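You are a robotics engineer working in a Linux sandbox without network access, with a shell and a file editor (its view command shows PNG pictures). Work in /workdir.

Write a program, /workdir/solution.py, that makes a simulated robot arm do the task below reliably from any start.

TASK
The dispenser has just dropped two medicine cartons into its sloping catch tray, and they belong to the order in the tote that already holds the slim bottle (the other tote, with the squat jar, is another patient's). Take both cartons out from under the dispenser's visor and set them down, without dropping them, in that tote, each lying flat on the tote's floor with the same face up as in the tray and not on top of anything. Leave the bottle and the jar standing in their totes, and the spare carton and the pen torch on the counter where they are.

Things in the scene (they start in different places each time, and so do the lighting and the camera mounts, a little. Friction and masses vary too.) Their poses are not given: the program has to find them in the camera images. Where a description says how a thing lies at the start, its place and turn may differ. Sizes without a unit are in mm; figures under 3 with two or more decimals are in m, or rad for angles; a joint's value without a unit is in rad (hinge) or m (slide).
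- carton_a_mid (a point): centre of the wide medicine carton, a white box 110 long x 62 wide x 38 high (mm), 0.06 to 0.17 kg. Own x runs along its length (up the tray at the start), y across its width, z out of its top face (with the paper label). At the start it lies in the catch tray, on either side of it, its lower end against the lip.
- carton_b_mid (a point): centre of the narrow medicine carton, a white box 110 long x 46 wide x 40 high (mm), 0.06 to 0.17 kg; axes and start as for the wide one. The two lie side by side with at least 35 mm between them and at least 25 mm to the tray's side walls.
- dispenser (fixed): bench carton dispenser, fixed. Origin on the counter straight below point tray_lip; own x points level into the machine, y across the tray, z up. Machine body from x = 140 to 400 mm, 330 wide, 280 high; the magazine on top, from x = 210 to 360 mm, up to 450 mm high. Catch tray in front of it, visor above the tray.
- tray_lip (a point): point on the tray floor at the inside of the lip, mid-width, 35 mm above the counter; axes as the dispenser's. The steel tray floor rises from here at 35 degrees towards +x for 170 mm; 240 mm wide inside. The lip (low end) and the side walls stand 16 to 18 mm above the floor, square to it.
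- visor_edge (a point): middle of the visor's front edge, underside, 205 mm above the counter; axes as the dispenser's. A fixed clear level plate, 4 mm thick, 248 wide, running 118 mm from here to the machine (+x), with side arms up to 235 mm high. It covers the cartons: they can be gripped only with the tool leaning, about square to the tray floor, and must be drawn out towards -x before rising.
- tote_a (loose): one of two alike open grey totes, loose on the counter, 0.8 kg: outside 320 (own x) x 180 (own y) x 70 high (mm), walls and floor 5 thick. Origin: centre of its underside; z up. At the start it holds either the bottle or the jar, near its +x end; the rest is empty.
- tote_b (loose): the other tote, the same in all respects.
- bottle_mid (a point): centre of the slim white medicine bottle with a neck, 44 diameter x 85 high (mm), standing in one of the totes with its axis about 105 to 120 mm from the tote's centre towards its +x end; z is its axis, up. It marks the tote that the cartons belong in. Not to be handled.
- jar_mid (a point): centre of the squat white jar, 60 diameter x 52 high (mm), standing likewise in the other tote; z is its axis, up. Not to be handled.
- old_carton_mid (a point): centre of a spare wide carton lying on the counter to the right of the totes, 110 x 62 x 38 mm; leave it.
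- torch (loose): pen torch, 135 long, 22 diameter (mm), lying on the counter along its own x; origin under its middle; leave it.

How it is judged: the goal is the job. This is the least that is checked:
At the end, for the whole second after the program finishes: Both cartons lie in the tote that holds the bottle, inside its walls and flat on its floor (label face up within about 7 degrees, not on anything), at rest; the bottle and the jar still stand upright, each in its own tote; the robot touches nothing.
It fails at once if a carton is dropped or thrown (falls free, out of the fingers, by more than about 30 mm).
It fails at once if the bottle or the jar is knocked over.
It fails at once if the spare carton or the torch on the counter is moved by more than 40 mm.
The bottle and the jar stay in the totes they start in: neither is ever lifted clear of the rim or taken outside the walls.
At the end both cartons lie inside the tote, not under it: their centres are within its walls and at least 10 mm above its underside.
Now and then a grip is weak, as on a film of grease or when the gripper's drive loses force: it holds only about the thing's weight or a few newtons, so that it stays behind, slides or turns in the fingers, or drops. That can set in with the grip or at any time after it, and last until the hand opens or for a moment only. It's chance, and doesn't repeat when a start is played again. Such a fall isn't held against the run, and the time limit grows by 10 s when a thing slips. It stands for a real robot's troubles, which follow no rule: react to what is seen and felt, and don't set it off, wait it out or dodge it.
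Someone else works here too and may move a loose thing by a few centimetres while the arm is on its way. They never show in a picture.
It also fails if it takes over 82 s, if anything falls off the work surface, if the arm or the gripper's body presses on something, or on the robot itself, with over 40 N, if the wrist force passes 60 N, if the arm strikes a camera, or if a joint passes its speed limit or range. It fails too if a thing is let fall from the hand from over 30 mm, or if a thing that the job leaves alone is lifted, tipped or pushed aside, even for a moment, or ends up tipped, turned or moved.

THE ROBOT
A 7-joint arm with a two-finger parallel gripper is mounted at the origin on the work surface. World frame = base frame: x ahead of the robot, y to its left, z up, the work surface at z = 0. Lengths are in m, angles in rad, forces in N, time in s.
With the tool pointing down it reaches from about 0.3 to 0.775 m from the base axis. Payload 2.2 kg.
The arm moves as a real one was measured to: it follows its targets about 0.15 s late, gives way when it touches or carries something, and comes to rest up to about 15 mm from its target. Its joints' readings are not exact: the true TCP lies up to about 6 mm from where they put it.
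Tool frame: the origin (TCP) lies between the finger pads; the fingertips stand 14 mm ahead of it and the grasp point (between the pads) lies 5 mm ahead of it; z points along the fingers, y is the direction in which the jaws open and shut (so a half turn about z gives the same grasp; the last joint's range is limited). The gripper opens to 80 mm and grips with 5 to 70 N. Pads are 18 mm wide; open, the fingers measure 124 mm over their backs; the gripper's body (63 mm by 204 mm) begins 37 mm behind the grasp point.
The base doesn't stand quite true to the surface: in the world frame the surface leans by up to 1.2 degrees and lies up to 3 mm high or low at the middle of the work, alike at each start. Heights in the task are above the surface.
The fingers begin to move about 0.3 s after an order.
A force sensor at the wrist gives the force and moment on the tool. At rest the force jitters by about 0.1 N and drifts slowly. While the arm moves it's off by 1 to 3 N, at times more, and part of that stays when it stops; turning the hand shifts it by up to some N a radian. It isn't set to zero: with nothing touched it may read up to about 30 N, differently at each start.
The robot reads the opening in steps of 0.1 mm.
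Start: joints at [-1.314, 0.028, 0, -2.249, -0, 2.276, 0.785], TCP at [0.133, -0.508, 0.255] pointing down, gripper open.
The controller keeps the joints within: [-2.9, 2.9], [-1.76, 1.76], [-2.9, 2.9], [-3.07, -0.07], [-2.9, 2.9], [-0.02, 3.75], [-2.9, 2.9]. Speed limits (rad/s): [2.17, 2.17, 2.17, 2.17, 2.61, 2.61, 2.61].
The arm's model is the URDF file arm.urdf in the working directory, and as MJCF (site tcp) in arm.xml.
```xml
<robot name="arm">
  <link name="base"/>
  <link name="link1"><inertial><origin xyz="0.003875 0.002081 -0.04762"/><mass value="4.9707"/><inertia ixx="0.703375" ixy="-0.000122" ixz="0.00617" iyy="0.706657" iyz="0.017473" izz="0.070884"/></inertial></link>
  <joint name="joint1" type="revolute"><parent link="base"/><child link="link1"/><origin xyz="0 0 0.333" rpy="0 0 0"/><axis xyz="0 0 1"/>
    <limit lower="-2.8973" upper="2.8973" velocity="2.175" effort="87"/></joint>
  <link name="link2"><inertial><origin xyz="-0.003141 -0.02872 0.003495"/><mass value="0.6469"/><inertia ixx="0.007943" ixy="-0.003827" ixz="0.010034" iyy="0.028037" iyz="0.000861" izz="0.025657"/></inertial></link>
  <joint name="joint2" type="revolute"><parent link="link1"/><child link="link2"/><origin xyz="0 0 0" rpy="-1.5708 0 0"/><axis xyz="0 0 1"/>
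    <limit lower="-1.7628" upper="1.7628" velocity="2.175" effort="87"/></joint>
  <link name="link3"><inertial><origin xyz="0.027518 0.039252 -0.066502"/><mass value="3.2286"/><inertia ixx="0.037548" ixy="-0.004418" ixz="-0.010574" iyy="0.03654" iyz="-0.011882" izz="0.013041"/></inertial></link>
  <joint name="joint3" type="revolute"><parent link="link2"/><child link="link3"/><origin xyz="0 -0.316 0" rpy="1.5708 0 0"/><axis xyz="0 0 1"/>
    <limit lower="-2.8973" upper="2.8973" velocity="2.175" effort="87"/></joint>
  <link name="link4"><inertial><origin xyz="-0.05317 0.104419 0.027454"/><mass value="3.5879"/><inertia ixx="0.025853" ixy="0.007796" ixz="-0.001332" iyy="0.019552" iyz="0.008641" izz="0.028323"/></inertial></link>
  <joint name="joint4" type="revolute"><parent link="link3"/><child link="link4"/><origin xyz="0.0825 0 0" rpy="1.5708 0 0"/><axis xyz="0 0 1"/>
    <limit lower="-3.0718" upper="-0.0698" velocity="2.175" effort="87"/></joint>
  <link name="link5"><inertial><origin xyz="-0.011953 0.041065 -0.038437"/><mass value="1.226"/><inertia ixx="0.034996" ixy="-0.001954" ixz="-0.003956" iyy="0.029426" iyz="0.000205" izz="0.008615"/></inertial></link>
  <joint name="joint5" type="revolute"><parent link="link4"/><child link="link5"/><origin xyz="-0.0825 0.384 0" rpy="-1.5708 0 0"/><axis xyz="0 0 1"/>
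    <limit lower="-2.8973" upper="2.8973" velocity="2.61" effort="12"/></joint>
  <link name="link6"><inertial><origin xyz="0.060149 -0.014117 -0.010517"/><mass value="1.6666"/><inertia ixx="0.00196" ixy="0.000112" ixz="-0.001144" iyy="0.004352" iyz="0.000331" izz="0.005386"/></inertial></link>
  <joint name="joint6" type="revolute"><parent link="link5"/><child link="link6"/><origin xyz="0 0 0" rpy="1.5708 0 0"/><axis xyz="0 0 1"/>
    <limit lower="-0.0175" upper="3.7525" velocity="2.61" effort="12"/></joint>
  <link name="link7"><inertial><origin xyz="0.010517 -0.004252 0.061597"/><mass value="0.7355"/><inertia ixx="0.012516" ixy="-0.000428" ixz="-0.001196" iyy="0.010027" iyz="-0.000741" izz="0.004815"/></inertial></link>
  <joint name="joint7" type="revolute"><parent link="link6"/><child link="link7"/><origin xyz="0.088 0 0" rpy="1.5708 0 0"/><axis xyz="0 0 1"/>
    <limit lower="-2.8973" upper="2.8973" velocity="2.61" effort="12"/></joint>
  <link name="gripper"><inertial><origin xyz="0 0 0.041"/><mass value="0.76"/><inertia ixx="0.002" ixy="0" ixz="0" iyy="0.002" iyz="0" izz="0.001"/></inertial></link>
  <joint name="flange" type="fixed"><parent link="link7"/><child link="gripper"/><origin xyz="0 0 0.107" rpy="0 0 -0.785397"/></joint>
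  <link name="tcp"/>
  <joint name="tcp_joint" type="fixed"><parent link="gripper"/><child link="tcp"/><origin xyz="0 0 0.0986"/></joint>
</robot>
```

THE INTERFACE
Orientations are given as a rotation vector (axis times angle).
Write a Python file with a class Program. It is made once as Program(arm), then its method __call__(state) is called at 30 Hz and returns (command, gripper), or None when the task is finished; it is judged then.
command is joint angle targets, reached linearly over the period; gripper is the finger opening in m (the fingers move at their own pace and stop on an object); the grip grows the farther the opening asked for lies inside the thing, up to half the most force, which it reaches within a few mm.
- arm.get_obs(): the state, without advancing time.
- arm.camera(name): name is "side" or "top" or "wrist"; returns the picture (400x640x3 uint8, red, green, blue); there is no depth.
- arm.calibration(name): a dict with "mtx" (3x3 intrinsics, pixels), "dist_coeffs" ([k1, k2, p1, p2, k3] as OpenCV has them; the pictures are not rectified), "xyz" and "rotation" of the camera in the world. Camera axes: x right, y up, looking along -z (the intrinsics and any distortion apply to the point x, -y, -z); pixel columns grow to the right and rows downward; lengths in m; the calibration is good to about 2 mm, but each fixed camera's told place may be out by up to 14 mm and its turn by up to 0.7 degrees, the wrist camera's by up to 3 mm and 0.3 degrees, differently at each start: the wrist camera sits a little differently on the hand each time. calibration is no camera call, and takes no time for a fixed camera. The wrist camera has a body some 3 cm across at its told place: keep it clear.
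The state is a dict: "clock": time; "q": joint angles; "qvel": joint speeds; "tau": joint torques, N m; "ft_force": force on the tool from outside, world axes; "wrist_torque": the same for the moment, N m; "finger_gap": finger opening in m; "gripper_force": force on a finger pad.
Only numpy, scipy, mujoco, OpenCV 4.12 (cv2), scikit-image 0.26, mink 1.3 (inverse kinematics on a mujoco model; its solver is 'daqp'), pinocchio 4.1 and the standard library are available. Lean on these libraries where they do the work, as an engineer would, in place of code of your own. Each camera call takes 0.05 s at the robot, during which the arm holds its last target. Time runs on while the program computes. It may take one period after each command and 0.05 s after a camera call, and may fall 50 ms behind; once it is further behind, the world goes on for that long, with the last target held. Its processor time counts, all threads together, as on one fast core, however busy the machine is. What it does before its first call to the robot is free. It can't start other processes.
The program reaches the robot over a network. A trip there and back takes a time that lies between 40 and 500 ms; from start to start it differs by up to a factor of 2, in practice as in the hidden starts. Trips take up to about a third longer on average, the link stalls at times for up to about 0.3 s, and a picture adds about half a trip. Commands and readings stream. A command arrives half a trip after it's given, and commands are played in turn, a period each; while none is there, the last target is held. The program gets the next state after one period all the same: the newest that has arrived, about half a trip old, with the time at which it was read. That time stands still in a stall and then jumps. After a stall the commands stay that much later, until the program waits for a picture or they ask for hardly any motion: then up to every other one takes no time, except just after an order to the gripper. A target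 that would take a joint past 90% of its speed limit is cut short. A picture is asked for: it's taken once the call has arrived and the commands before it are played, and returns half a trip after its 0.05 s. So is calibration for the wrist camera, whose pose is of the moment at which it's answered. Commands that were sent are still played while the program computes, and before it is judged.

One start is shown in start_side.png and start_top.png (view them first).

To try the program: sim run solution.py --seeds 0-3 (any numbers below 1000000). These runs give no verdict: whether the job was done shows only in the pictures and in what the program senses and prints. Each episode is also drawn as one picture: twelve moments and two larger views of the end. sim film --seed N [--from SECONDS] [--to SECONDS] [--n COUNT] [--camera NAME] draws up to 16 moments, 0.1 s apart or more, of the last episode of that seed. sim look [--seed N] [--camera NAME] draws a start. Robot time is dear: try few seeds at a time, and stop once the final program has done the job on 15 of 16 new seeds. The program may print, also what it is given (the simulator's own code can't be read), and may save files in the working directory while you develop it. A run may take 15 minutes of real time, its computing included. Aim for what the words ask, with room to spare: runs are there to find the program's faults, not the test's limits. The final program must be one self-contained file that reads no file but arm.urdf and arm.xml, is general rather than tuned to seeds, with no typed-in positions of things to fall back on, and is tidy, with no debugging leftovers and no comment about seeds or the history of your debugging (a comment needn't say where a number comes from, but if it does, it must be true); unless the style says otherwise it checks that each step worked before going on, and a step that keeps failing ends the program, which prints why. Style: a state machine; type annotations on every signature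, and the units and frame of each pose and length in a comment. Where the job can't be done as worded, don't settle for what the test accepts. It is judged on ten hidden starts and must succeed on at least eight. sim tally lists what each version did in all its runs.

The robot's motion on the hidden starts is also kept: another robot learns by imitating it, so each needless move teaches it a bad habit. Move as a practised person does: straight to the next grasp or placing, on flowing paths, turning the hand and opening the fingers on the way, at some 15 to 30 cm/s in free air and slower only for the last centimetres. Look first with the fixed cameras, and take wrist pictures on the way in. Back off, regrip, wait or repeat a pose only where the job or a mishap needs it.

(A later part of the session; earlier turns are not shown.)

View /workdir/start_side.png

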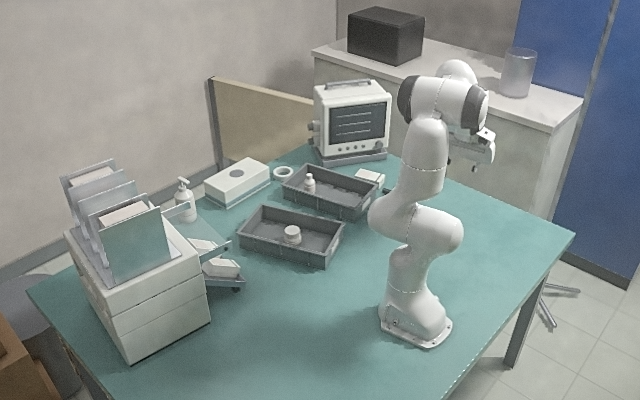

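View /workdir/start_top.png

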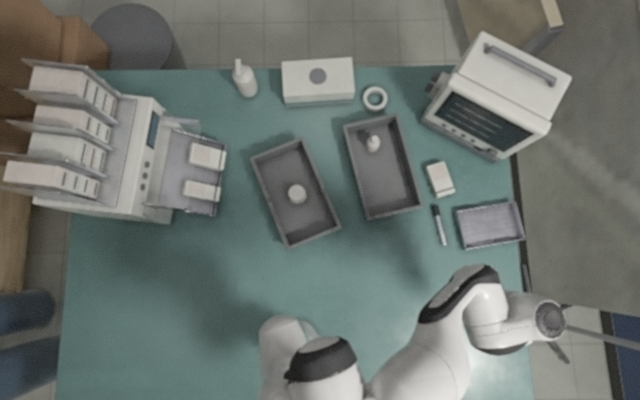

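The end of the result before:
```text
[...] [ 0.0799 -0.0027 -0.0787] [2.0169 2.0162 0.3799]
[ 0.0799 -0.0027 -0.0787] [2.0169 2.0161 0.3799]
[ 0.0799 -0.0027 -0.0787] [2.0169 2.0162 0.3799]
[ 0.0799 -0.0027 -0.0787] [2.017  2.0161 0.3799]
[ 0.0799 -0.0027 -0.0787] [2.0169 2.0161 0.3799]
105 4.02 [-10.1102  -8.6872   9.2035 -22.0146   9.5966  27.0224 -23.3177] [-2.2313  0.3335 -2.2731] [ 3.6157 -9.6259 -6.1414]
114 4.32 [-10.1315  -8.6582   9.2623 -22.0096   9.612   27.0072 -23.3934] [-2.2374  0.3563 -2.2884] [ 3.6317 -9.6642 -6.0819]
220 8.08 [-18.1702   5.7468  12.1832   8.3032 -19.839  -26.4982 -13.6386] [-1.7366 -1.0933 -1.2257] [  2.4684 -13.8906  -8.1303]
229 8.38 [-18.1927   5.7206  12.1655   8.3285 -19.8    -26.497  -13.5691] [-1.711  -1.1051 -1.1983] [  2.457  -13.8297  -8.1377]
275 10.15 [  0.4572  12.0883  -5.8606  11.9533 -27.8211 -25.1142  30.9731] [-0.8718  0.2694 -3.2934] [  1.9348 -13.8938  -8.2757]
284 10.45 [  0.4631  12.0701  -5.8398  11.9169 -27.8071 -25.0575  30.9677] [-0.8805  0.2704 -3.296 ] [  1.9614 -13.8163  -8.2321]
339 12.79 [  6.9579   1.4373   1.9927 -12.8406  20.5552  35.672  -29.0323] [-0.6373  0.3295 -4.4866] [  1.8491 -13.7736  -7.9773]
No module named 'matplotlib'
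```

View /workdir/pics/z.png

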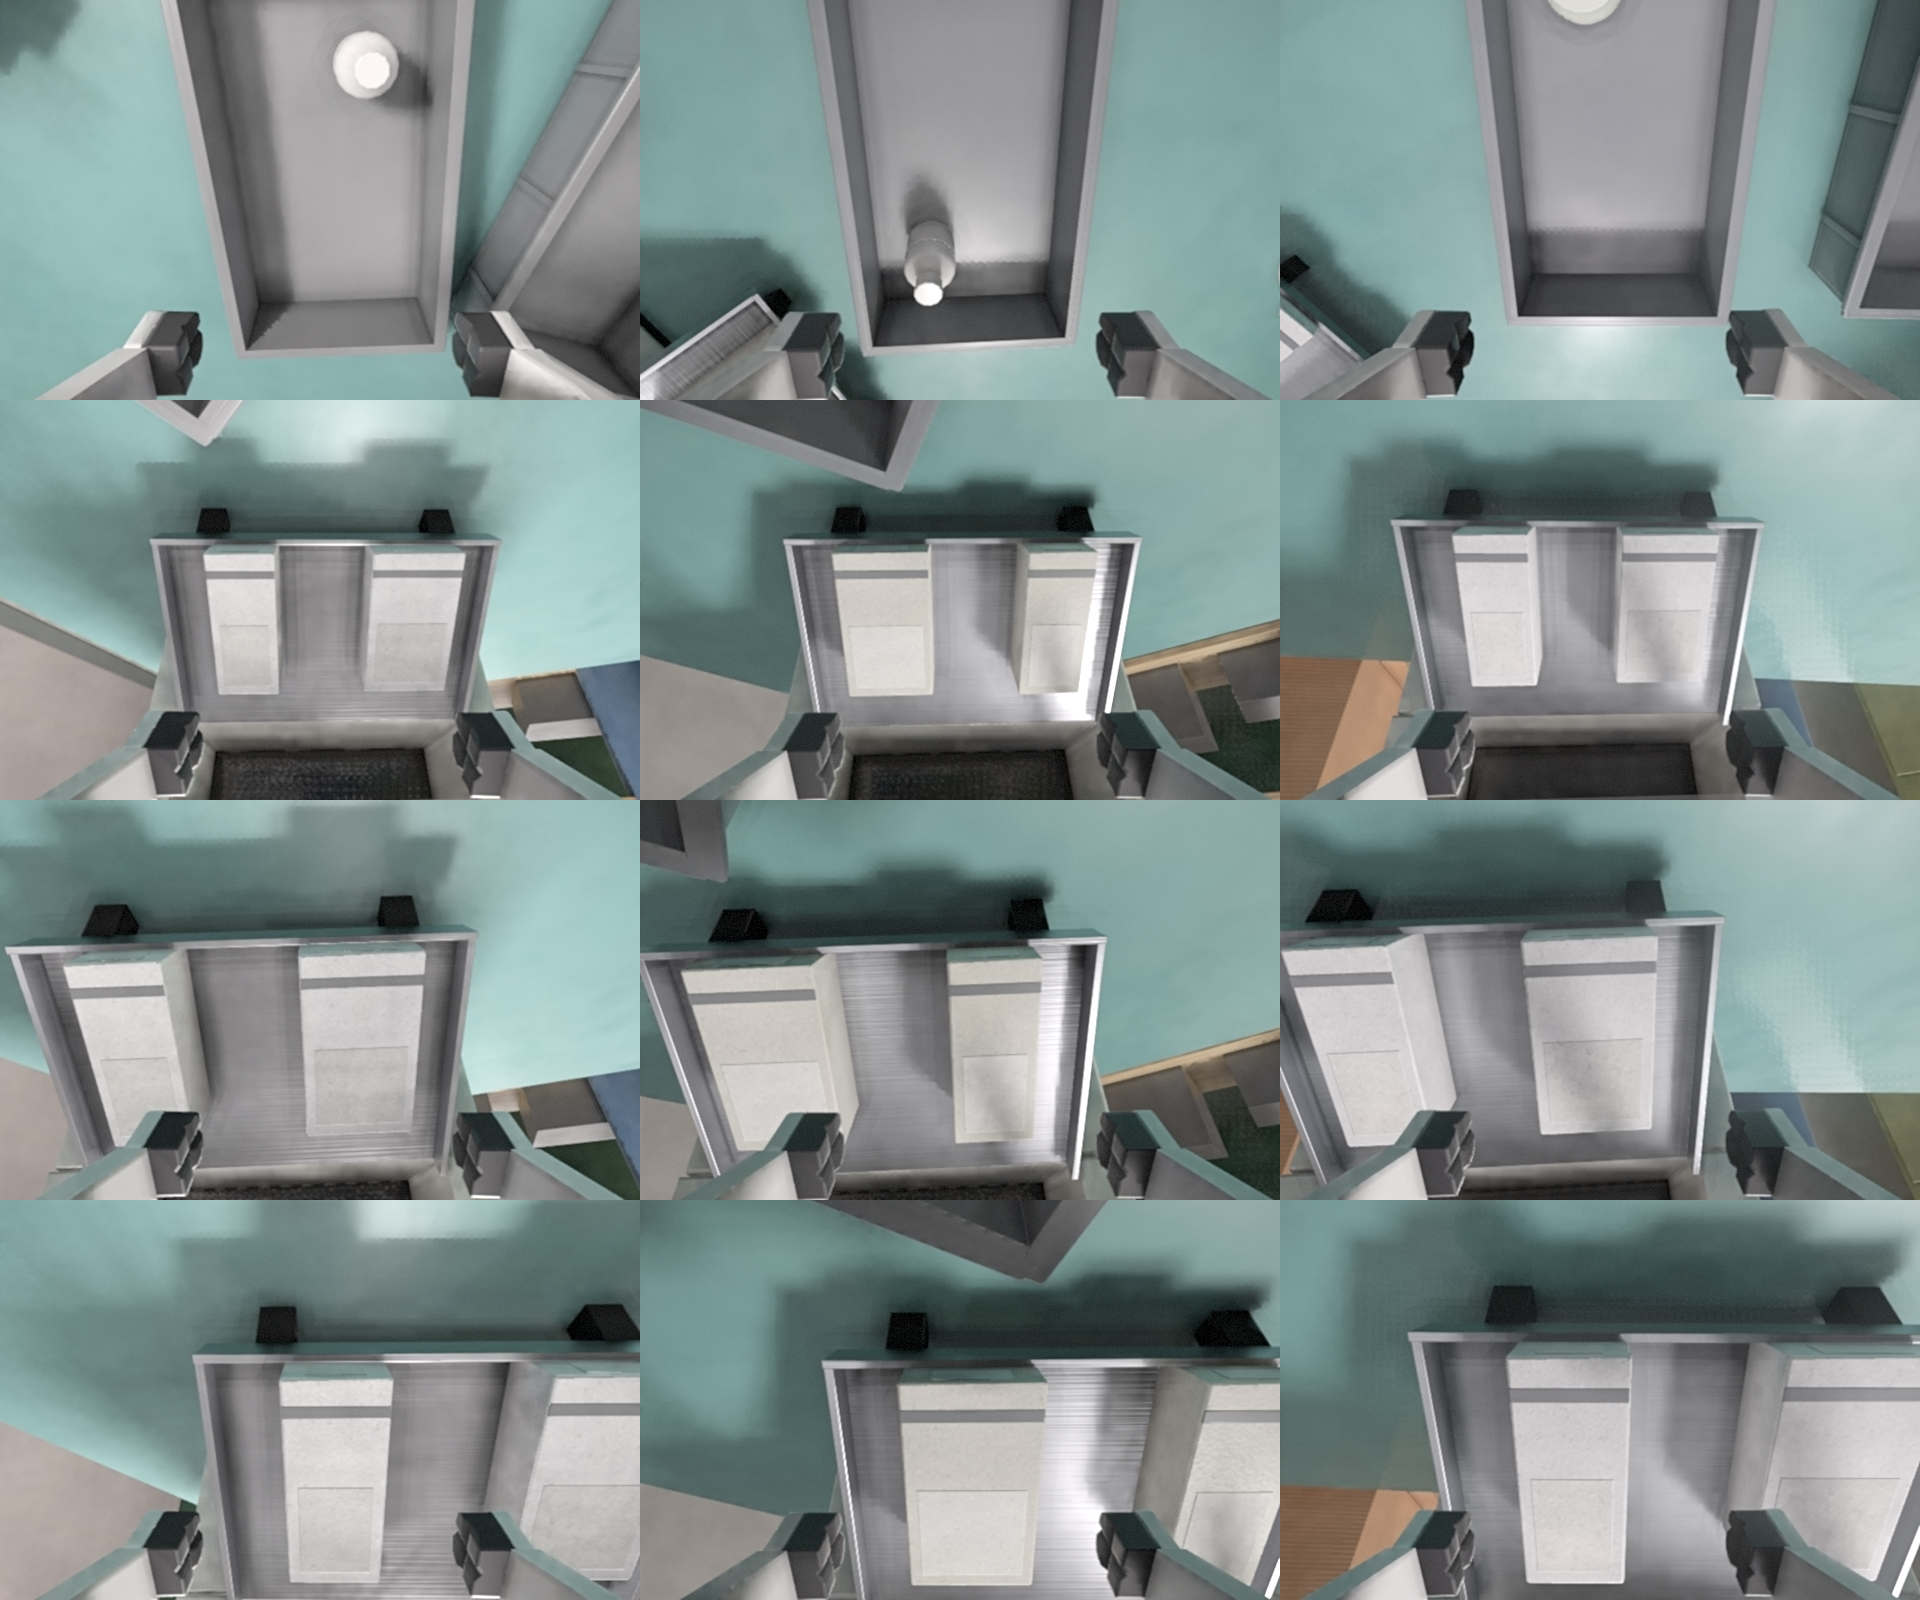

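```bash
cd /workdir; cat > dev/ident.py <<'E'
from common import *
from kin import *
from scipy.optimize import least_squares
S=[pickle.load(open(f,'rb')) for f in sorted(glob.glob('data/scout_*.pkl'))]
rows=[]
for log,pics in S:
    t=np.array([s['clock'] for s,_ in log]);Q=np.array([s['q'] for s,_ in log]);V=np.array([s['qvel'] for s,_ in log]);C=np.array([c for _,c in log]);T=np.array([s['tau'] for s,_ in log])
    print(np.diff(t)[:40].round(3))
    for i in range(6,len(t)-2):
        if t[i+2]-t[i-6]>.3 or t[i+1]==t[i-1]:continue
        d.qpos[:]=Q[i];d.qvel[:]=V[i];mujoco.mj_forward(m,d);J=np.zeros((6,7));mujoco.mj_jacSite(m,d,J[:3],J[3:],0)
        M=np.zeros(7);mujoco.mj_mulM(m,d,M,(V[i+1]-V[i-1])/(t[i+1]-t[i-1]))
        rows.append((J,Q[i],V[i],C[i-3],T[i]-d.qfrc_bias,M))
J,Q,V,C,T,M=map(np.array,zip(*rows));E=C-Q
def law(p,E,V): return p[:7]*E+np.einsum('nij,ni->nj',J,np.repeat(p[7:9],3)*np.einsum('nij,nj->ni',J,E)-np.repeat(p[16:18],3)*np.einsum('nij,nj->ni',J,V))-p[9:16]*V
p0=np.r_[40,30,50,25,35,25,10,750,15,4,6,5,5,3,2,1,37,2.]
r=least_squares(lambda p:(law(p,E,V)-T).ravel(),p0,loss='soft_l1',f_scale=.1);print(r.x,r.fun.reshape(-1,7).std(0),T.std(0))
for i in range(0,330,8): print(V[i].round(2),T[i].round(2),law(p0,E,V)[i].round(2))
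E
python3 dev/ident.py
```

```text
[0.542 0.033 0.033 0.033 0.033 0.042 0.025 0.033 0.042 0.025 0.033 0.033 0.042 0.025 0.033 0.033 0.033 0.033 0.033 0.042 0.025 0.042 0.025 0.033 0.033 0.033 0.042 0.033 0.017 0.05  0.025 0.033 0.033
 0.033 0.033 0.033 0.042 0.025 0.033 0.042]
[0.567 0.033 0.025 0.042 0.025 0.033 0.033 0.033 0.042 0.033 0.033 0.025 0.042 0.025 0.033 0.033 0.033 0.042 0.025 0.042 0.025 0.033 0.042 0.025 0.042 0.033 0.033 0.025 0.042 0.025 0.042 0.025 0.042
 0.033 0.025 0.033 0.033 0.033 0.042 0.033]
[0.475 0.033 0.033 0.033 0.033 0.033 0.033 0.033 0.033 0.025 0.042 0.033 0.025 0.042 0.033 0.033 0.025 0.042 0.033 0.033 0.025 0.033 0.042 0.025 0.042 0.033 0.025 0.042 0.025 0.042 0.033 0.033 0.025
 0.042 0.033 0.033 0.033 0.033 0.033 0.033]
[0.55  0.033 0.033 0.033 0.033 0.033 0.033 0.033 0.033 0.033 0.033 0.033 0.033 0.033 0.033 0.033 0.033 0.033 0.033 0.025 0.042 0.033 0.033 0.033 0.033 0.033 0.033 0.033 0.017 0.05  0.033 0.033 0.025
 0.042 0.033 0.033 0.033 0.033 0.033 0.033]
[ 18.9988  51.1331  66.689   24.5438  32.8901  22.1343   9.2804 308.288   10.5287   4.4245  10.4533   9.2518   3.8022   5.4855   3.4341   1.1964  35.4843   2.1793] [0.863  0.4526 0.7383 0.5646 0.2479 0.1062 0.1654] [0.9729 1.0322 1.044  0.8587 0.5417 0.7248 0.4453]
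[-0.    0.01  0.    0.   -0.   -0.    0.  ] [ 0.08 -0.1   0.06  0.18 -0.01  0.   -0.05] [ 0.32 -0.35  0.27  0.24  0.03  0.09 -0.03]
[ 0.06  0.   -0.    0.    0.    0.    0.  ] [ 2.01 -0.42  1.8   0.4  -0.01  0.04 -0.21] [ 5.2  -0.63  4.52  0.35  0.55  0.11 -0.45]
[ 0.27 -0.    0.02  0.    0.    0.    0.  ] [ 1.95 -0.43  1.86  0.14  0.    0.03 -0.42] [ 9.94 -0.59  8.49 -0.1   1.03 -0.03 -1.09]
[ 0.48 -0.    0.02 -0.    0.    0.   -0.11] [ 1.64 -0.49  1.57 -0.26  0.11 -0.03 -0.45] [14.53 -0.59 12.23 -0.83  1.59 -0.24 -1.52]
[ 0.68 -0.    0.02 -0.01 -0.   -0.   -0.19] [ 1.06 -1.12  1.   -0.18  0.19  0.09 -0.41] [17.55 -1.21 14.6  -0.9   1.99 -0.2  -1.8 ]
[ 0.8   0.    0.01 -0.02 -0.   -0.   -0.24] [ 0.48 -1.89  0.31 -0.18  0.22  0.21 -0.42] [18.5  -1.97 15.17 -0.99  2.11 -0.16 -1.93]
[ 0.81 -0.01  0.   -0.03  0.   -0.   -0.27] [-0.05 -2.69 -0.34 -0.13  0.19  0.37 -0.43] [17.14 -2.63 13.76 -0.96  1.94 -0.07 -1.87]
[ 0.72 -0.04  0.   -0.05  0.    0.   -0.26] [-0.6  -2.45 -1.14 -0.16  0.14  0.47 -0.44] [13.68 -2.36 10.48 -0.72  1.51  0.15 -1.62]
[ 0.55 -0.03 -0.   -0.04 -0.   -0.   -0.22] [-0.95 -2.38 -1.94 -0.15  0.05  0.61 -0.44] [10.15 -2.24  7.1  -0.4   1.02  0.43 -1.35]
[ 0.33 -0.02 -0.02 -0.02  0.   -0.   -0.16] [-1.03 -2.39 -2.27 -0.17 -0.06  0.72 -0.45] [ 4.38 -2.27  2.13 -0.    0.3   0.69 -0.85]
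[ 0.13 -0.01 -0.02 -0.01  0.    0.   -0.09] [-0.58 -2.37 -1.83 -0.18 -0.18  0.76 -0.47] [ 0.98 -2.27 -0.57  0.18 -0.15  0.81 -0.53]
[ 0.    0.   -0.01  0.    0.   -0.   -0.03] [ 0.26 -2.43 -1.11 -0.23 -0.2   0.75 -0.49] [ 0.59 -2.3  -0.79  0.19 -0.23  0.84 -0.44]
[ 0.  0.  0. -0. -0. -0. -0.] [ 0.47 -2.41 -0.88 -0.22 -0.21  0.74 -0.51] [ 0.78 -2.31 -0.59  0.22 -0.2   0.84 -0.45]
[-0. -0. -0.  0.  0. -0.  0.] [ 0.46 -2.43 -0.89 -0.22 -0.21  0.76 -0.5 ] [ 0.77 -2.29 -0.59  0.19 -0.21  0.83 -0.45]
[ 0. -0. -0.  0.  0.  0.  0.] [ 0.55 -2.34 -0.88 -0.2   0.04  0.79 -0.31] [ 1.32 -2.1  -0.2   0.25  0.53  0.96  0.01]
[ 0.04 -0.   -0.01 -0.01  0.13  0.03  0.14] [ 0.81 -1.57 -0.67 -0.23  0.91  0.82  0.55] [ 2.91 -1.2   1.07  0.44  2.64  1.29  1.48]
[ 0.11  0.01 -0.02 -0.02  0.31  0.08  0.51] [ 0.61  0.15 -0.86 -0.24  0.93  0.83  0.51] [3.87 0.46 1.71 0.79 3.81 1.64 2.12]
[ 0.16  0.09 -0.04  0.    0.48  0.15  0.79] [ 0.62  0.01 -0.82  0.49  0.93  0.83  0.51] [4.64 0.24 2.25 1.93 4.81 1.8  2.71]
[ 0.21  0.1  -0.06  0.    0.61  0.17  1.01] [ 0.49 -0.35 -0.93  1.85  0.96  0.87  0.47] [ 4.32 -0.38  1.93  3.66  4.93  1.84  2.81]
[ 0.22  0.13 -0.06  0.05  0.66  0.15  1.1 ] [ 0.38 -0.33 -1.    1.81  0.98  0.9   0.43] [ 4.03 -0.34  1.59  3.79  5.28  1.74  3.1 ]
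[ 0.21  0.13 -0.06  0.05  0.63  0.14  1.06] [ 0.27 -0.75 -1.09  1.97  0.98  0.95  0.45] [ 3.02 -0.78  0.76  3.87  4.72  1.59  2.79]
[ 0.17  0.1  -0.06  0.04  0.51  0.11  0.88] [ 0.16 -0.92 -1.16  2.06  0.95  0.99  0.42] [ 1.74 -1.14 -0.21  3.74  3.49  1.54  2.01]
[ 0.12  0.07 -0.04  0.03  0.35  0.07  0.62] [ 0.13 -1.04 -1.19  2.11  0.93  1.02  0.41] [ 0.91 -1.3  -0.84  3.55  2.66  1.53  1.46]
[ 0.06  0.04 -0.02  0.01  0.18  0.03  0.32] [ 0.13 -1.04 -1.2   2.12  0.93  1.03  0.42] [ 0.22 -1.57 -1.3   3.41  1.68  1.57  0.79]
[ 0.01  0.01 -0.01  0.    0.04  0.    0.08] [ 0.25 -0.95 -1.13  2.1   0.94  1.03  0.47] [ 0.01 -1.55 -1.41  3.24  1.16  1.56  0.46]
[-0.    0.    0.    0.    0.    0.    0.01] [ 0.37 -0.84 -1.03  2.04  0.97  1.    0.51] [ 0.08 -1.44 -1.36  3.16  1.15  1.52  0.47]
[-0.  0. -0. -0.  0. -0.  0.] [ 0.34 -0.86 -1.03  2.06  0.96  0.99  0.49] [ 0.08 -1.45 -1.35  3.16  1.16  1.52  0.48]
[ 0.01  0.   -0.   -0.    0.02  0.   -0.  ] [ 0.67 -0.64 -0.67  1.88  0.97  0.96  0.47] [ 1.99 -0.35  0.76  2.31  1.49  1.08  0.41]
[0.14 0.11 0.09 0.   0.22 0.16 0.  ] [1.58 0.31 1.69 0.28 0.94 0.95 0.04] [ 6.45  2.82  6.85 -1.02  2.05 -0.01 -0.12]
[ 0.15  0.15  0.16 -0.03  0.29  0.28 -0.04] [-0.86 -1.52 -0.66  0.46  0.93  1.15 -0.51] [ 2.3   0.2   2.62 -0.21  1.59  0.64 -0.62]
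[ 0.    0.01  0.01 -0.    0.05  0.03 -0.03] [-0.8  -1.74 -0.51  0.59  0.91  1.09 -0.5 ] [-0.93 -2.11 -0.73  1.54  0.9   1.39 -0.51]
[ 0.  0. -0.  0. -0. -0.  0.] [-0.56 -1.53 -0.25  0.47  0.9   0.98 -0.51] [-0.72 -1.89 -0.47  1.34  0.91  1.28 -0.51]
[ 0. -0.  0. -0. -0. -0. -0.] [-0.56 -1.54 -0.25  0.47  0.9   1.01 -0.49] [-0.71 -1.87 -0.46  1.33  0.9   1.27 -0.51]
[-0.01  0.03 -0.02  0.06 -0.    0.    0.  ] [-2.18 -0.32 -1.81  2.8   0.33  0.98 -0.43] [-5.36 -0.75 -5.26  7.93  0.12  2.9  -0.38]
[-0.12  0.45 -0.09  0.55 -0.15 -0.05  0.  ] [-1.57  1.08 -1.14  1.78 -0.71 -1.04 -0.15] [-5.29  1.59 -5.14  6.91 -0.99  1.16 -0.07]
[-0.1   0.41 -0.06  0.47 -0.12 -0.15  0.  ] [ 0.   -2.68  0.07  1.7  -0.66 -0.91  0.18] [-0.43 -2.5  -0.41  3.06 -0.57 -0.33  0.19]
[-0.    0.01 -0.    0.03 -0.01 -0.02  0.  ] [-0.62 -2.26 -0.57  2.02 -0.62 -0.76  0.28] [ 0.51 -2.41  0.51  2.07 -0.51 -0.91  0.26]
[-0.  0. -0.  0.  0.  0.  0.] [-0.61 -1.9  -0.53  1.93 -0.64 -0.81  0.28] [ 0.48 -2.08  0.47  1.93 -0.54 -0.96  0.25]
[-0.    0.01  0.   -0.   -0.   -0.    0.  ] [ 0.07 -0.09  0.07  0.19  0.   -0.02 -0.05] [ 0.33 -0.36  0.29  0.24  0.06  0.08  0.01]
[ 0.06  0.    0.    0.    0.   -0.   -0.  ] [ 2.17 -0.51  2.06  0.2   0.2  -0.02  0.2 ] [ 5.59 -0.71  5.02 -0.09  1.03 -0.07  0.34]
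[ 0.28  0.    0.06 -0.02  0.    0.    0.27] [ 2.11 -1.28  2.   -0.32  0.51 -0.1   0.57] [ 9.84 -1.41  8.62 -1.17  2.06 -0.51  0.76]
[ 0.51 -0.03  0.08 -0.06 -0.    0.    0.49] [ 1.77 -3.21  1.69 -0.14  0.75  0.04  0.59] [14.01 -3.13 12.11 -1.59  3.   -0.73  0.87]
```

```bash
cd /workdir; cat > dev/ident.py <<'E'
from common import *
from kin import *
from scipy.optimize import least_squares
S=[pickle.load(open(f,'rb')) for f in sorted(glob.glob('data/scout_*.pkl'))]
for log,pics in S:
  t=np.array([s['clock'] for s,_ in log]);Q=np.array([s['q'] for s,_ in log]);V0=np.array([s['qvel'] for s,_ in log]);C=np.array([c for _,c in log]);T0=np.array([s['tau'] for s,_ in log])
  rows=[]
  for i in range(8,len(t)-2):
        if t[i+2]-t[i-8]>.4 or t[i+1]==t[i-1]:continue
        d.qpos[:]=Q[i];d.qvel[:]=V0[i];mujoco.mj_forward(m,d);J=np.zeros((6,7));mujoco.mj_jacSite(m,d,J[:3],J[3:],0)
        M=np.zeros(7);mujoco.mj_mulM(m,d,M,(V0[i+1]-V0[i-1])/(t[i+1]-t[i-1]))
        rows.append((J,Q[i],V0[i],C[i-4],(C[i-3]-C[i-5])*15,T0[i]-d.qfrc_bias,M))
  J,Q,V,C,CV,T,M=map(np.array,zip(*rows))
  def law(p):
    E=C-p[18]*CV-Q
    return p[:7]*E+np.einsum('nij,ni->nj',J,np.repeat(p[7:9],3)*np.einsum('nij,nj->ni',J,E)-np.repeat(p[16:18],3)*np.einsum('nij,nj->ni',J,V))-p[9:16]*V
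  p0=np.r_[40,30,50,25,35,25,10,750,15,4,6,5,5,3,2,1,37,2.,0]
  r=least_squares(lambda p:(law(p)-T).ravel(),p0,loss='soft_l1',f_scale=.1);print(r.x.round(2),r.fun.reshape(-1,7).std(0))
  F=T-M
  print(' pos',np.array([np.median(F[V[:,j]>.03,j]) for j in range(7)]),' neg',np.array([np.median(F[V[:,j]<-.03,j]) for j in range(7)]))
E
python3 dev/ident.py 2>/dev/null
```

```text
[ 28.88  58.37  69.26  20.52  37.1   26.02  10.39 452.63   7.02   5.16   9.9    6.58   3.84   4.93   3.56   1.52  31.47   0.94   0.02] [0.4321 0.2525 0.3321 0.3031 0.1158 0.1438 0.1275]
 pos [ 0.3478 -0.7846  0.2128  1.9292  0.96    0.9602  0.4592]  neg [-1.2321 -2.4541 -0.9927 -0.1694 -0.6699 -0.87   -0.4476]
[ 87.8   55.45 116.9   33.47  33.47  19.74   9.26 371.61  15.03   9.34   9.84  -6.91   5.44   3.48   2.03   1.01  22.4    2.19   0.03] [0.4117 0.3156 0.3365 0.3718 0.1449 0.0913 0.0413]
 pos [ 0.3321 -0.7125  0.2532  1.6798  0.7656  1.0969  0.4949]  neg [-1.2535 -2.4223 -0.9313  0.0675 -0.844  -0.9329 -0.4828]
[ 28.34  46.34  60.03  23.56  34.72  23.58  10.63 475.98  11.52   4.41   9.32   8.63   3.2    2.9    2.35   1.38  36.19   1.6   -0.02] [0.6046 0.3411 0.7677 1.0045 0.1079 0.2568 0.0743]
 pos [0.7452 0.1918 0.2498 1.355  0.653  0.9881 0.5285]  neg [-0.7245 -2.5469 -0.8987 -0.0585     nan -1.0045 -0.4998]
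[ 20.13  35.43  75.81  48.08  34.27  26.46  15.35 437.16   3.67   5.05   5.96   6.11   6.62   3.21   3.35   1.02  40.16   0.97   0.02] [0.6584 0.2914 0.4889 0.3136 0.1097 0.0665 0.0824]
 pos [ 0.1317 -0.4809  0.2163  1.7641  1.0561  1.0061  0.5033]  neg [    nan     nan -1.1726  0.1585 -0.58   -0.8742 -0.4916]
```

```bash
cd /workdir; cat > dev/pack.py <<'E'
import numpy as np,sys
np.set_printoptions(linewidth=200)
def cands(w,b,offs):
    x,y,a,o=[v.ravel() for v in np.meshgrid(np.arange(-130,131,3.),np.arange(-57,58,3.),np.radians(np.arange(0,180,7.5)),offs)]
    c,s=np.cos(a),np.sin(a)
    def wall(ox,hx,hy): return np.minimum(155-abs(x+ox*c)-hx*abs(c)-hy*abs(s),85-abs(y+ox*s)-hx*abs(s)-hy*abs(c))
    u=(b[0]-x)*c+(b[1]-y)*s;v=-(b[0]-x)*s+(b[1]-y)*c
    def pt(ox,hx,hy): return np.hypot(np.maximum(abs(u-ox)-hx,0),np.maximum(abs(v)-hy,0))
    m=np.min([wall(0,55,w/2),wall(o,10,w/2+22)+0,pt(0,55,w/2)-22-1,pt(o,31.5,102)-13-1],0)
    return np.c_[x,y,a,o],m
def gap(A,ha,B,hb):
    d=B[None,:,:2]-A[:,None,:2];a=A[:,None,2];b=B[None,:,2];C=abs(np.cos(a-b));S=abs(np.sin(a-b))
    return np.max([abs(d[...,0]*np.cos(a)+d[...,1]*np.sin(a))-ha[0]-hb[0]*C-hb[1]*S,abs(-d[...,0]*np.sin(a)+d[...,1]*np.cos(a))-ha[1]-hb[0]*S-hb[1]*C,abs(d[...,0]*np.cos(b)+d[...,1]*np.sin(b))-hb[0]-ha[0]*C-ha[1]*S,abs(-d[...,0]*np.sin(b)+d[...,1]*np.cos(b))-hb[1]-ha[0]*S-ha[1]*C],0)
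def best(b,offs):
    A,ma=cands(62,b,offs);B,mb=cands(46,b,offs);rng=np.random.default_rng(0)
    for m in range(14,-1,-1):
        a=A[ma>=m];bb=B[mb>=m]
        if not len(a) or not len(bb):continue
        def sub(a):
            if len(a)<900:return a
            i=np.argsort(abs(a[:,0]-a[:,0].mean())+rng.normal(0,15,len(a)));return a[i[-900:]]
        a=sub(a);bb=sub(bb)
        F=lambda P:np.c_[P[:,0]+P[:,3]*np.cos(P[:,2]),P[:,1]+P[:,3]*np.sin(P[:,2]),P[:,2]]
        g=np.minimum(gap(a,(55,31),bb,(55,23)),np.maximum(gap(a,(55,31),F(bb),(10,23+16)),gap(F(a),(10,31+16),bb,(55,23))))
        if g.max()>=m:
            i,j=np.unravel_index(g.argmax(),g.shape);return m,a[i],bb[j]
    return -1,0,0
for offs in ([0.],[-18.,0,18]):
  print(offs)
  for by in (0,10,20,35,50):
    print(by,[best((bx,by),offs)[0] for bx in range(0,125,10)])
for b in [(30,0),(40,0),(50,0),(60,0),(50,20)]:print(b,best(b,[0.]),best(b,[-18.,0,18]))
E
time python3 dev/pack.py
```

```text
[0.0]
0 [11, 11, 7, 5, 4, 6, 7, 10, 13, 14, 14, 14, 14]
10 [12, 13, 9, 7, 5, 7, 8, 11, 13, 14, 14, 14, 14]
20 [13, 13, 11, 8, 6, 7, 9, 13, 14, 14, 14, 14, 14]
35 [14, 14, 14, 12, 8, 10, 12, 14, 14, 14, 14, 14, 14]
50 [14, 14, 14, 14, 12, 12, 14, 14, 14, 14, 14, 14, 14]
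[-18.0, 0, 18]
0 [13, 14, 10, 7, 8, 10, 11, 14, 14, 14, 14, 14, 14]
10 [14, 14, 12, 9, 8, 10, 12, 14, 14, 14, 14, 14, 14]
20 [14, 14, 14, 11, 10, 13, 13, 14, 14, 14, 14, 14, 14]
35 [14, 14, 14, 14, 13, 14, 14, 14, 14, 14, 14, 14, 14]
50 [14, 14, 14, 14, 14, 14, 14, 14, 14, 14, 14, 14, 14]
(30, 0) (5, array([-94.        , -21.        ,   1.70169602,   0.        ]), array([101.       , -18.       ,   2.0943951,   0.       ])) (7, array([-94.        ,  18.        ,   1.43989663,   0.        ]), array([95.        , 12.        ,  1.17809725, 18.        ]))
(40, 0) (4, array([-88.        , -27.        ,   2.87979327,   0.        ]), array([-37.        ,  33.        ,   2.61799388,   0.        ])) (8, array([-97.        ,  12.        ,   1.30899694,  18.        ]), array([-25.        , -15.        ,   1.17809725, -18.        ]))
(50, 0) (6, array([-28.       ,  15.       ,   2.0943951,   0.       ]), array([-103.        ,  -21.        ,    1.70169602,    0.        ])) (10, array([-25.        , -12.        ,   1.17809725, -18.        ]), array([-103.        ,   15.        ,    1.30899694,   18.        ]))
(60, 0) (7, array([-94.        , -15.        ,   1.83259571,   0.        ]), array([-16.       ,  18.       ,   2.0943951,   0.       ])) (11, array([-19.        ,  -9.        ,   1.17809725, -18.        ]), array([-100.        ,   15.        ,    1.43989663,   18.        ]))
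(50, 20) (7, array([-94.        ,  21.        ,   1.57079633,   0.        ]), array([-16.        , -18.        ,   1.30899694,   0.        ])) (13, array([-22.        , -12.        ,   1.43989663, -18.        ]), array([-100.        ,   12.        ,    1.30899694,   18.        ]))

real	0m59.101s
user	0m55.883s
sys	0m3.487s
```

```bash
cd /workdir; cat > dev/z.py <<'E'
from common import *
S=[pickle.load(open(f,'rb')) for f in sorted(glob.glob('data/scout_*.pkl'))]
W=[[p for p in pics if p[0]=='wrist'] for log,pics in S if log[-1][1][6]>0]
z=lambda im,x,y,w,h,f:cv2.resize(im[y:y+h,x:x+w,::-1],None,fx=f,fy=f,interpolation=cv2.INTER_CUBIC)
cv2.imwrite('pics/z.png',tile([z(W[1][4][1],170,100,320,300,3),z(W[0][3][1],240,80,320,300,3),z(W[1][1][1],190,170,192,180,5),z(W[0][1][1],300,0,192,180,5)],2))
from scipy.ndimage import map_coordinates
for w in W:
  im=w[4][1].mean(2)
  print(im[140:400,315:325].mean(1).round().astype(int))
E
python3 dev/z.py
```

View /workdir/pics/z.png

```text
[ 51  55  71  80  85  85  84  85  84  86  85  84  84  82  81  93  97  93  89  87 105 139 132 123 127 132 134 133 132 132 131 131 131 129 120 123 127 134 148 153 170 204 216 215 215 217 220 223 224
 223 222 222 222 223 223 222 221 219 218 218 219 219 219 221 224 215 167 136 140 144 145 145 146 145 145 144 143 149 178 208 219 219 216 215 216 218 218 217 218 217 217 219 220 219 217 217 217 218
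 218 217 215 215 215 215 215 214 214 217 218 218 216 214 215 217 218 218 218 219 220 220 219 218 218 220 221 221 221 219 218 216 217 217 217 218 218 218 218 218 219 219 217 218 219 220 221 222 216
 192 184 204 214 215 214 214 214 215 214 212 209 210 210 209 210 210 212 212 211 210 209 210 210 210 209 209 208 208 209 209 209 210 209 209 207 208 208 207 206 204 202 201 202 202 202 202 202 202
 201 200 200 199 198 197 196 195 195 194 194 195 195 196 195 196 196 195 196 196 196 196 195 196 197 197 197 196 194 194 194 194 194 193 194 203 216 209 203 201 200 197 196 196 201 206 186 150 134
 138 146 140 136 137 137 135 133 141 146 144 139 130 134 154]
[ 38  38  40  40  41  41  40  43  52  55  56  55  56  58  60  62  64  67  68  66  57  55  55  53  51  52  49  49  56  66  76  83  84  82  83  80  81  82  79  67  74  84  97 117 145 178 187 189 189
 190 190 190 190 191 192 194 195 196 197 198 198 198 198 198 197 196 196 197 194 172 131 116 122 125 128 129 130 130 129 128 127 128 153 188 199 199 197 197 196 195 195 196 196 196 196 196 197 196
 197 197 197 196 196 197 197 196 195 194 195 196 195 194 194 196 197 197 197 197 197 196 196 197 196 195 194 195 195 195 196 195 195 195 196 196 197 196 196 197 198 199 199 199 199 199 200 200 199
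 199 198 192 168 184 205 211 211 210 210 210 210 210 210 211 211 212 212 211 211 211 211 212 212 212 211 212 213 213 213 213 214 213 212 211 212 213 214 214 213 213 211 210 210 213 213 213 212 212
 211 211 212 212 212 213 212 211 211 212 212 212 211 211 211 211 212 213 212 212 212 212 212 212 212 214 215 215 215 215 215 216 216 215 214 214 215 218 219 210 203 202 203 203 203 202 202 211 218
 172 123 117 118 119 121 120 119 116 117 115 112 110 111 110]
[ 58  69  93 103 106 112 116 117 118 118 121 121 117 110 119 125 126 131 145 156 161 163 163 164 166 168 170 170 171 171 171 171 172 174 175 176 178 178 180 181 181 182 184 186 187 188 190 181 141
 121 127 131 132 134 135 136 136 137 137 136 135 135 154 189 203 204 203 202 202 202 201 201 201 201 202 204 204 202 200 201 203 204 204 204 203 201 201 202 204 204 203 203 203 204 204 203 201 199
 197 199 201 203 204 206 207 207 206 206 207 208 209 208 209 211 211 210 209 210 210 210 210 209 207 208 209 210 210 211 212 211 210 210 210 211 212 213 213 214 206 176 187 206 211 211 210 209 208
 208 207 207 207 206 206 206 207 208 206 205 205 206 206 205 205 207 209 209 208 208 209 209 209 208 208 208 209 210 210 209 210 210 210 210 211 213 214 214 213 212 211 210 210 210 210 210 210 211
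 212 213 213 213 213 214 215 216 215 214 214 215 215 216 216 217 217 218 219 218 218 217 217 215 214 214 214 213 212 212 211 210 209 208 210 216 217 214 213 212 212 214 215 215 217 226 231 172  94
  78  82  85  88  88  88  88  88  88  89  88  89  89  89  89]
```

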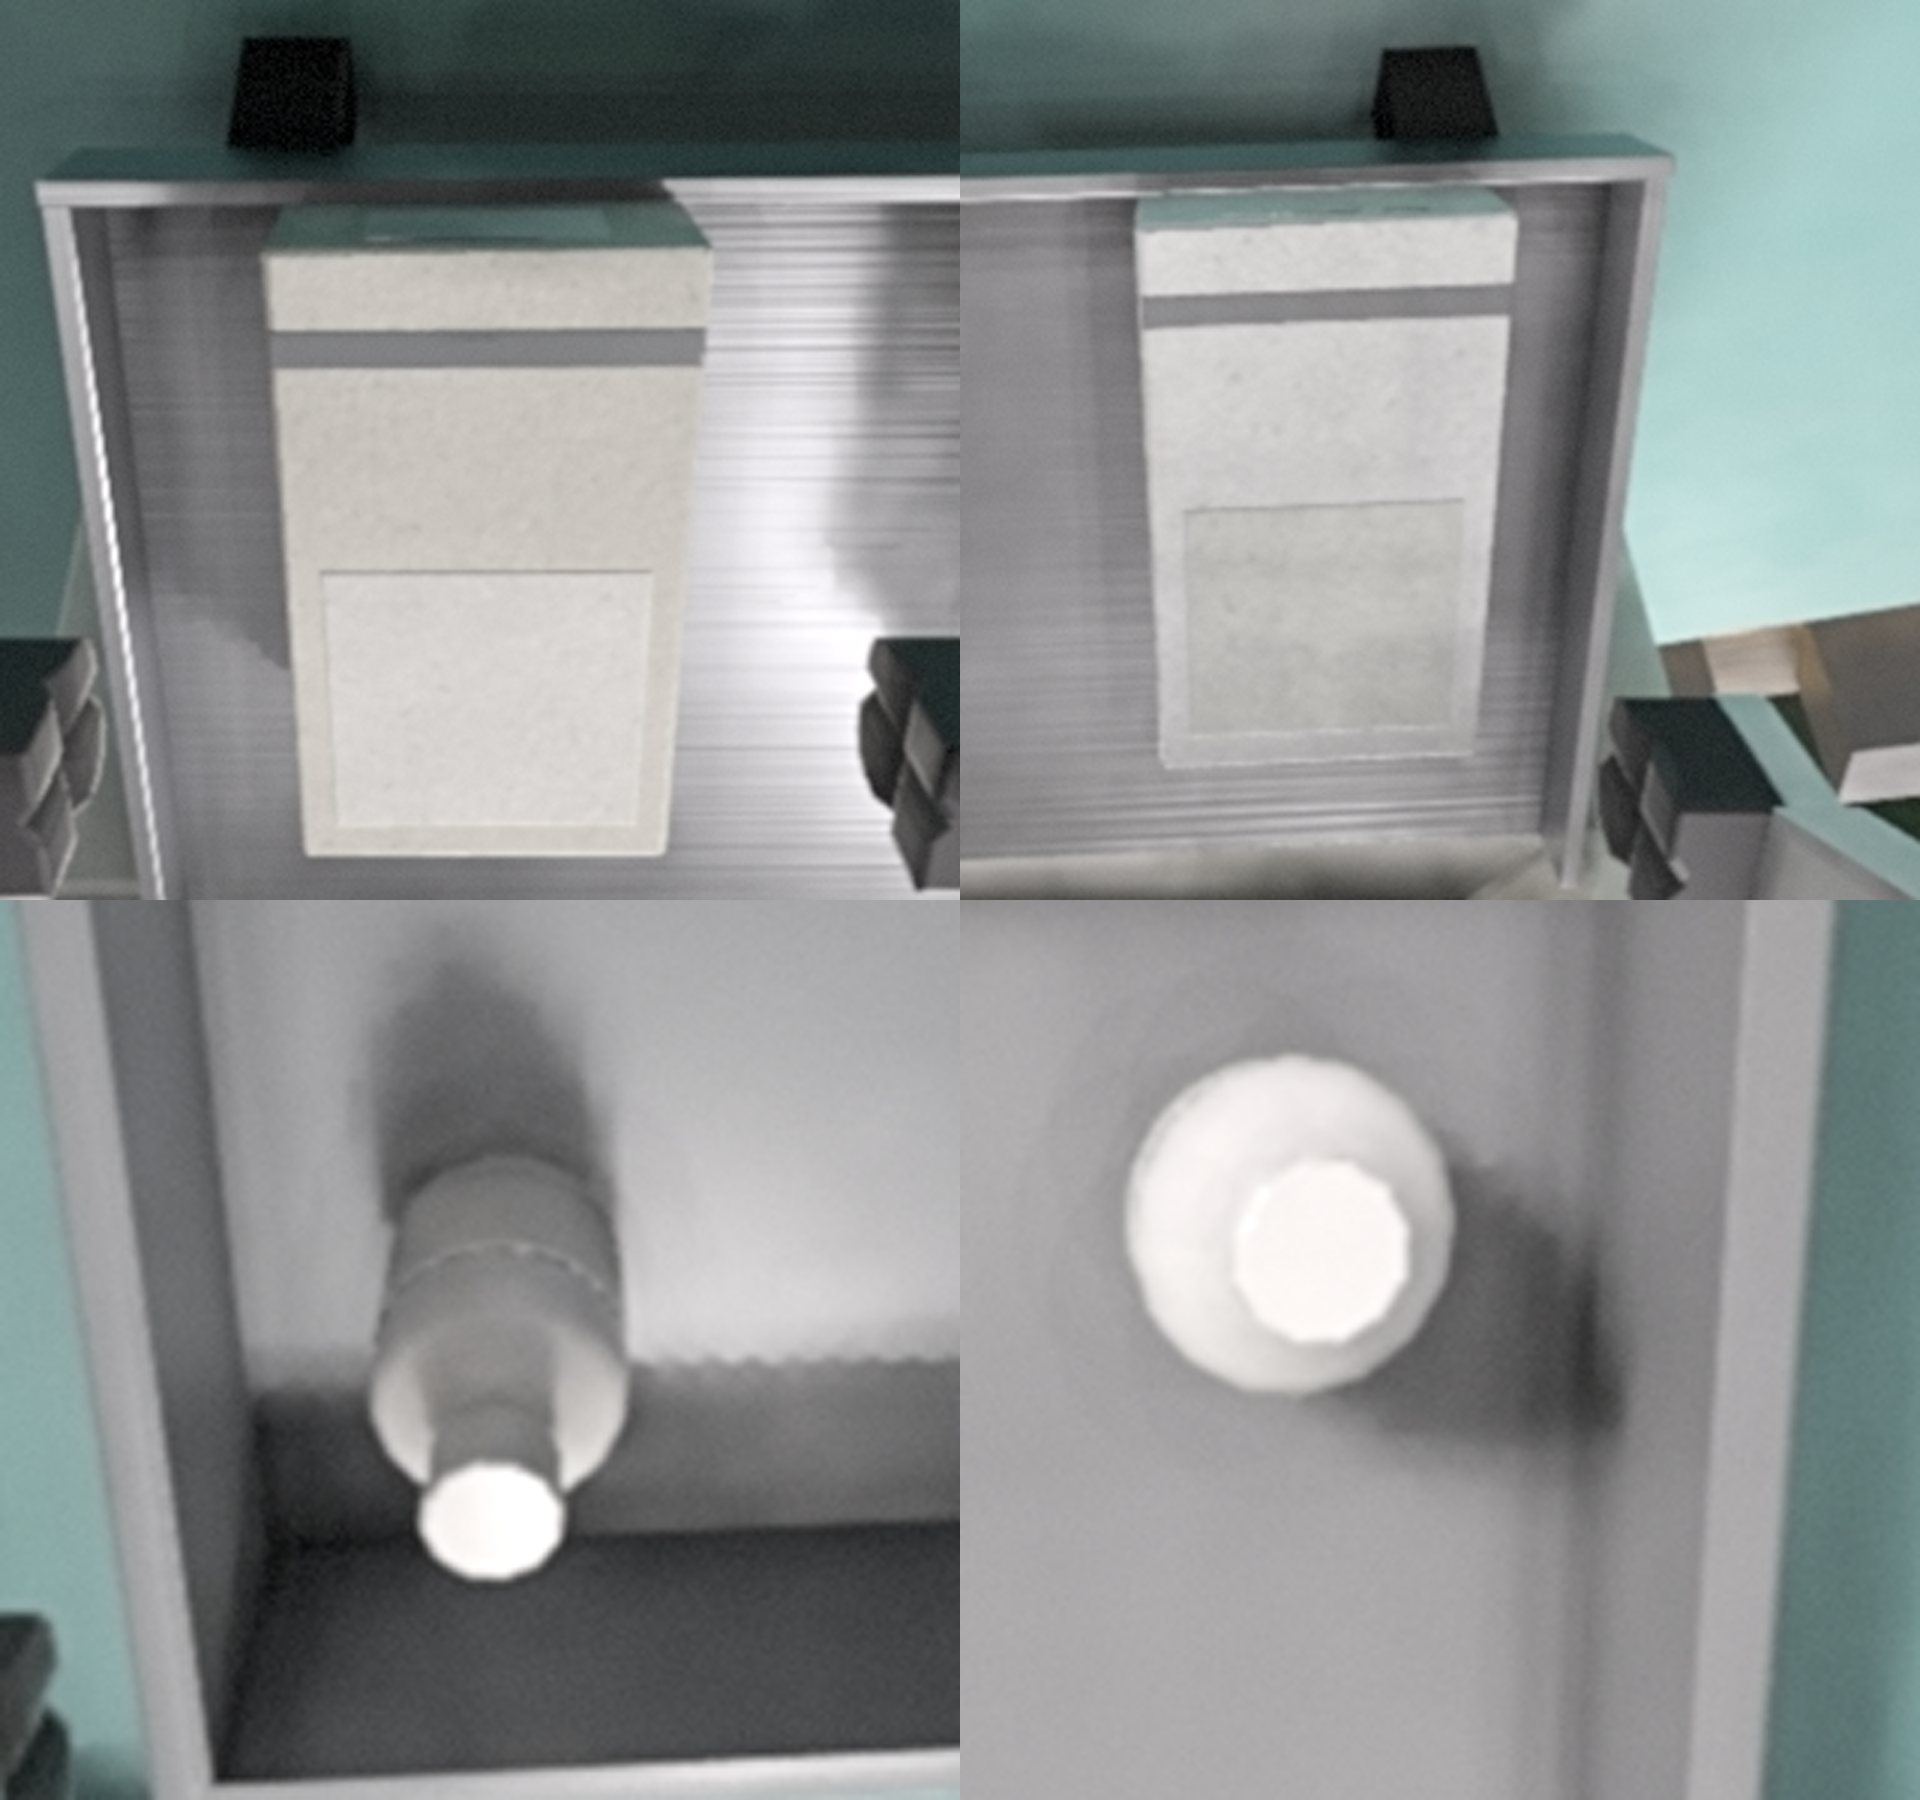

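```bash
cd /workdir; cat > dev/meas.py <<'E'
from common import *
from kin import fk
from scipy.optimize import least_squares
S=[pickle.load(open(f,'rb')) for f in sorted(glob.glob('data/scout_*.pkl'))]
W=[[p for p in pics if p[0]=='wrist'] for log,pics in S if log[-1][1][6]>0]
def pnp(cal,obj,uv):
    ok,r,t=cv2.solvePnP(np.array(obj,float),np.array(uv,float),cal['mtx'],cal['dist_coeffs'],flags=cv2.SOLVEPNP_SQPNP)
    r,t=cv2.solvePnPRefineLM(np.array(obj,float),np.array(uv,float),cal['mtx'],cal['dist_coeffs'],r,t)
    print('err',cv2.projectPoints(np.array(obj,float),r,t,cal['mtx'],cal['dist_coeffs'])[0][:,0]-uv)
    Rm=cv2.Rodrigues(r)[0];return Rm,t.ravel()
def on(cal,Rm,t,uv,z):
    d=Rm.T@np.linalg.solve(cal['mtx'],[*uv,1]);o=-Rm.T@t;return o+d*(z-o[2])/d[2]
f=lambda x,y:(170+(x+.5)/3-.5,100+(y+.5)/3-.5)
cal=W[1][4][2]
Rm,t=pnp(cal,[(0,-31,38),(0,31,38),(110,31,38),(110,-31,38)],[f(263,252),f(713,245),f(667,856),f(304,856)])
for n,p,z in [('s1',(480,329),38),('s2',(480,367),38),('lab',(480,572),38),('lab2',(480,827),38),('labl',(321,575),38),('lipo',(100,181),18),('lipi',(100,207),18),('lipc',(36,183),18),('lipb',(80,149),-3),('wo',(130,800),16),('wi',(152,800),16)]:print(n,on(cal,Rm,t,f(*p),z))
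f=lambda x,y:(240+(x-960+.5)/3-.5,80+(y+.5)/3-.5)
Rm,t=pnp(cal,[(0,-31,38),(0,31,38),(110,31,38),(110,-31,38)],[f(1135,230),f(1518,217),f(1474,755),f(1161,768)])
for n,p,z in [('s1',(1330,290),38),('s2',(1330,321),38),('lab',(1330,504),38),('lipo',(1600,158),18),('lipi',(1600,181),18),('lipc',(1674,156),18),('wo',(1608,600),16),('wi',(1588,600),16)]:print(n,on(cal,Rm,t,f(*p),z))
# tote ortho
o=[]
for w in W:
    c,im,cal,st=w[1];p=fk(st['q'])[0];print(p)
    o.append(ortho(im,cal,.07,p[0]-.22,p[0]+.2,p[1]-.2,p[1]+.2,.0005)[:,:,::-1])
    g=im.astype('f');row=g[150]
    for ch,name in((np.log(row.mean(1)+20),'L'),((row[:,1]-row[:,0])/(row[:,1]+10),'T')):
        dd=np.gradient(cv2.GaussianBlur(ch[None],(0,0),1)[0]);pk=[i for i in range(1,639) if abs(dd[i])>.02 and abs(dd[i])>=max(abs(dd[i-1]),abs(dd[i+1]))]
        Rc=R.from_rotvec(cal['rotation']).as_matrix()@np.diag([1,-1,-1]);P=[on(cal,Rc.T,-Rc.T@cal['xyz'],(i,150),.07) for i in pk]
        print(name,[(i,round(1000*float((fk(st['q'])[1].T@(q-p))[1]),1),round(float(dd[i]),2)) for i,q in zip(pk,P)])
E
python3 dev/meas.py
```

```text
err [[-0.2198 -0.6575]
 [-0.0142  0.5571]
 [-0.2152 -0.21  ]
 [ 0.5076  0.3341]]
s1 [11.9956 -1.0167 38.    ]
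s2 [17.8797 -1.0155 38.    ]
lab [52.4439 -1.0082 38.    ]
lab2 [103.4169  -0.9974  38.    ]
labl [ 52.8192 -25.5117  38.    ]
lipo [ -4.7236 -58.9201  18.    ]
lipi [ -0.5795 -59.4091  18.    ]
lipc [ -4.4862 -68.7999  18.    ]
lipb [ -4.8949 -68.717   -3.    ]
wo [119.3646 -68.3463  16.    ]
wi [119.3906 -64.0781  16.    ]
err [[-0.0595 -0.0854]
 [ 0.0268  0.0529]
 [-0.111   0.0029]
 [ 0.1508  0.0375]]
s1 [11.369   0.6684 38.    ]
s2 [16.839   0.7634 38.    ]
lab [51.7683  1.3699 38.    ]
lipo [-4.7305 51.2384 18.    ]
lipi [-0.5621 51.6893 18.    ]
lipc [-4.6652 64.497  18.    ]
wo [90.3053 63.9609 16.    ]
wi [90.1073 59.6874 16.    ]
[ 0.5085 -0.0118  0.2463]
L [(206, -84.1, -0.15), (227, -69.0, -0.02), (231, -66.1, -0.02), (236, -62.5, 0.03), (273, -36.0, 0.04), (420, 69.0, -0.02), (428, 74.7, 0.02), (447, 88.2, 0.05), (462, 98.9, -0.1), (487, 116.6, 0.02), (491, 119.5, 0.03), (530, 147.1, -0.03), (534, 149.9, 0.02), (588, 188.1, 0.07), (592, 190.9, -0.03), (607, 201.5, -0.06)]
T [(191, -94.9, -0.03), (462, 98.9, 0.04), (533, 149.2, -0.03)]
[0.4353 0.0694 0.2466]
L [(204, -84.5, -0.11), (221, -72.6, -0.03), (225, -69.8, 0.09), (412, 64.2, -0.03), (417, 67.8, -0.11), (425, 73.7, 0.03), (446, 89.0, 0.15)]
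T [(189, -95.0, -0.03), (460, 99.3, 0.03)]
[0.5638 0.0603 0.2477]
L [(218, -76.1, -0.11), (233, -65.2, -0.02), (240, -60.1, 0.08), (245, -56.5, 0.03), (432, 78.0, -0.07), (437, 81.5, 0.03), (459, 97.2, 0.1), (558, 167.6, -0.1), (561, 169.7, 0.03), (603, 199.4, -0.03), (610, 204.3, 0.07), (613, 206.4, 0.09)]
T [(204, -86.2, -0.03), (474, 107.9, 0.03), (612, 205.7, -0.02)]
```

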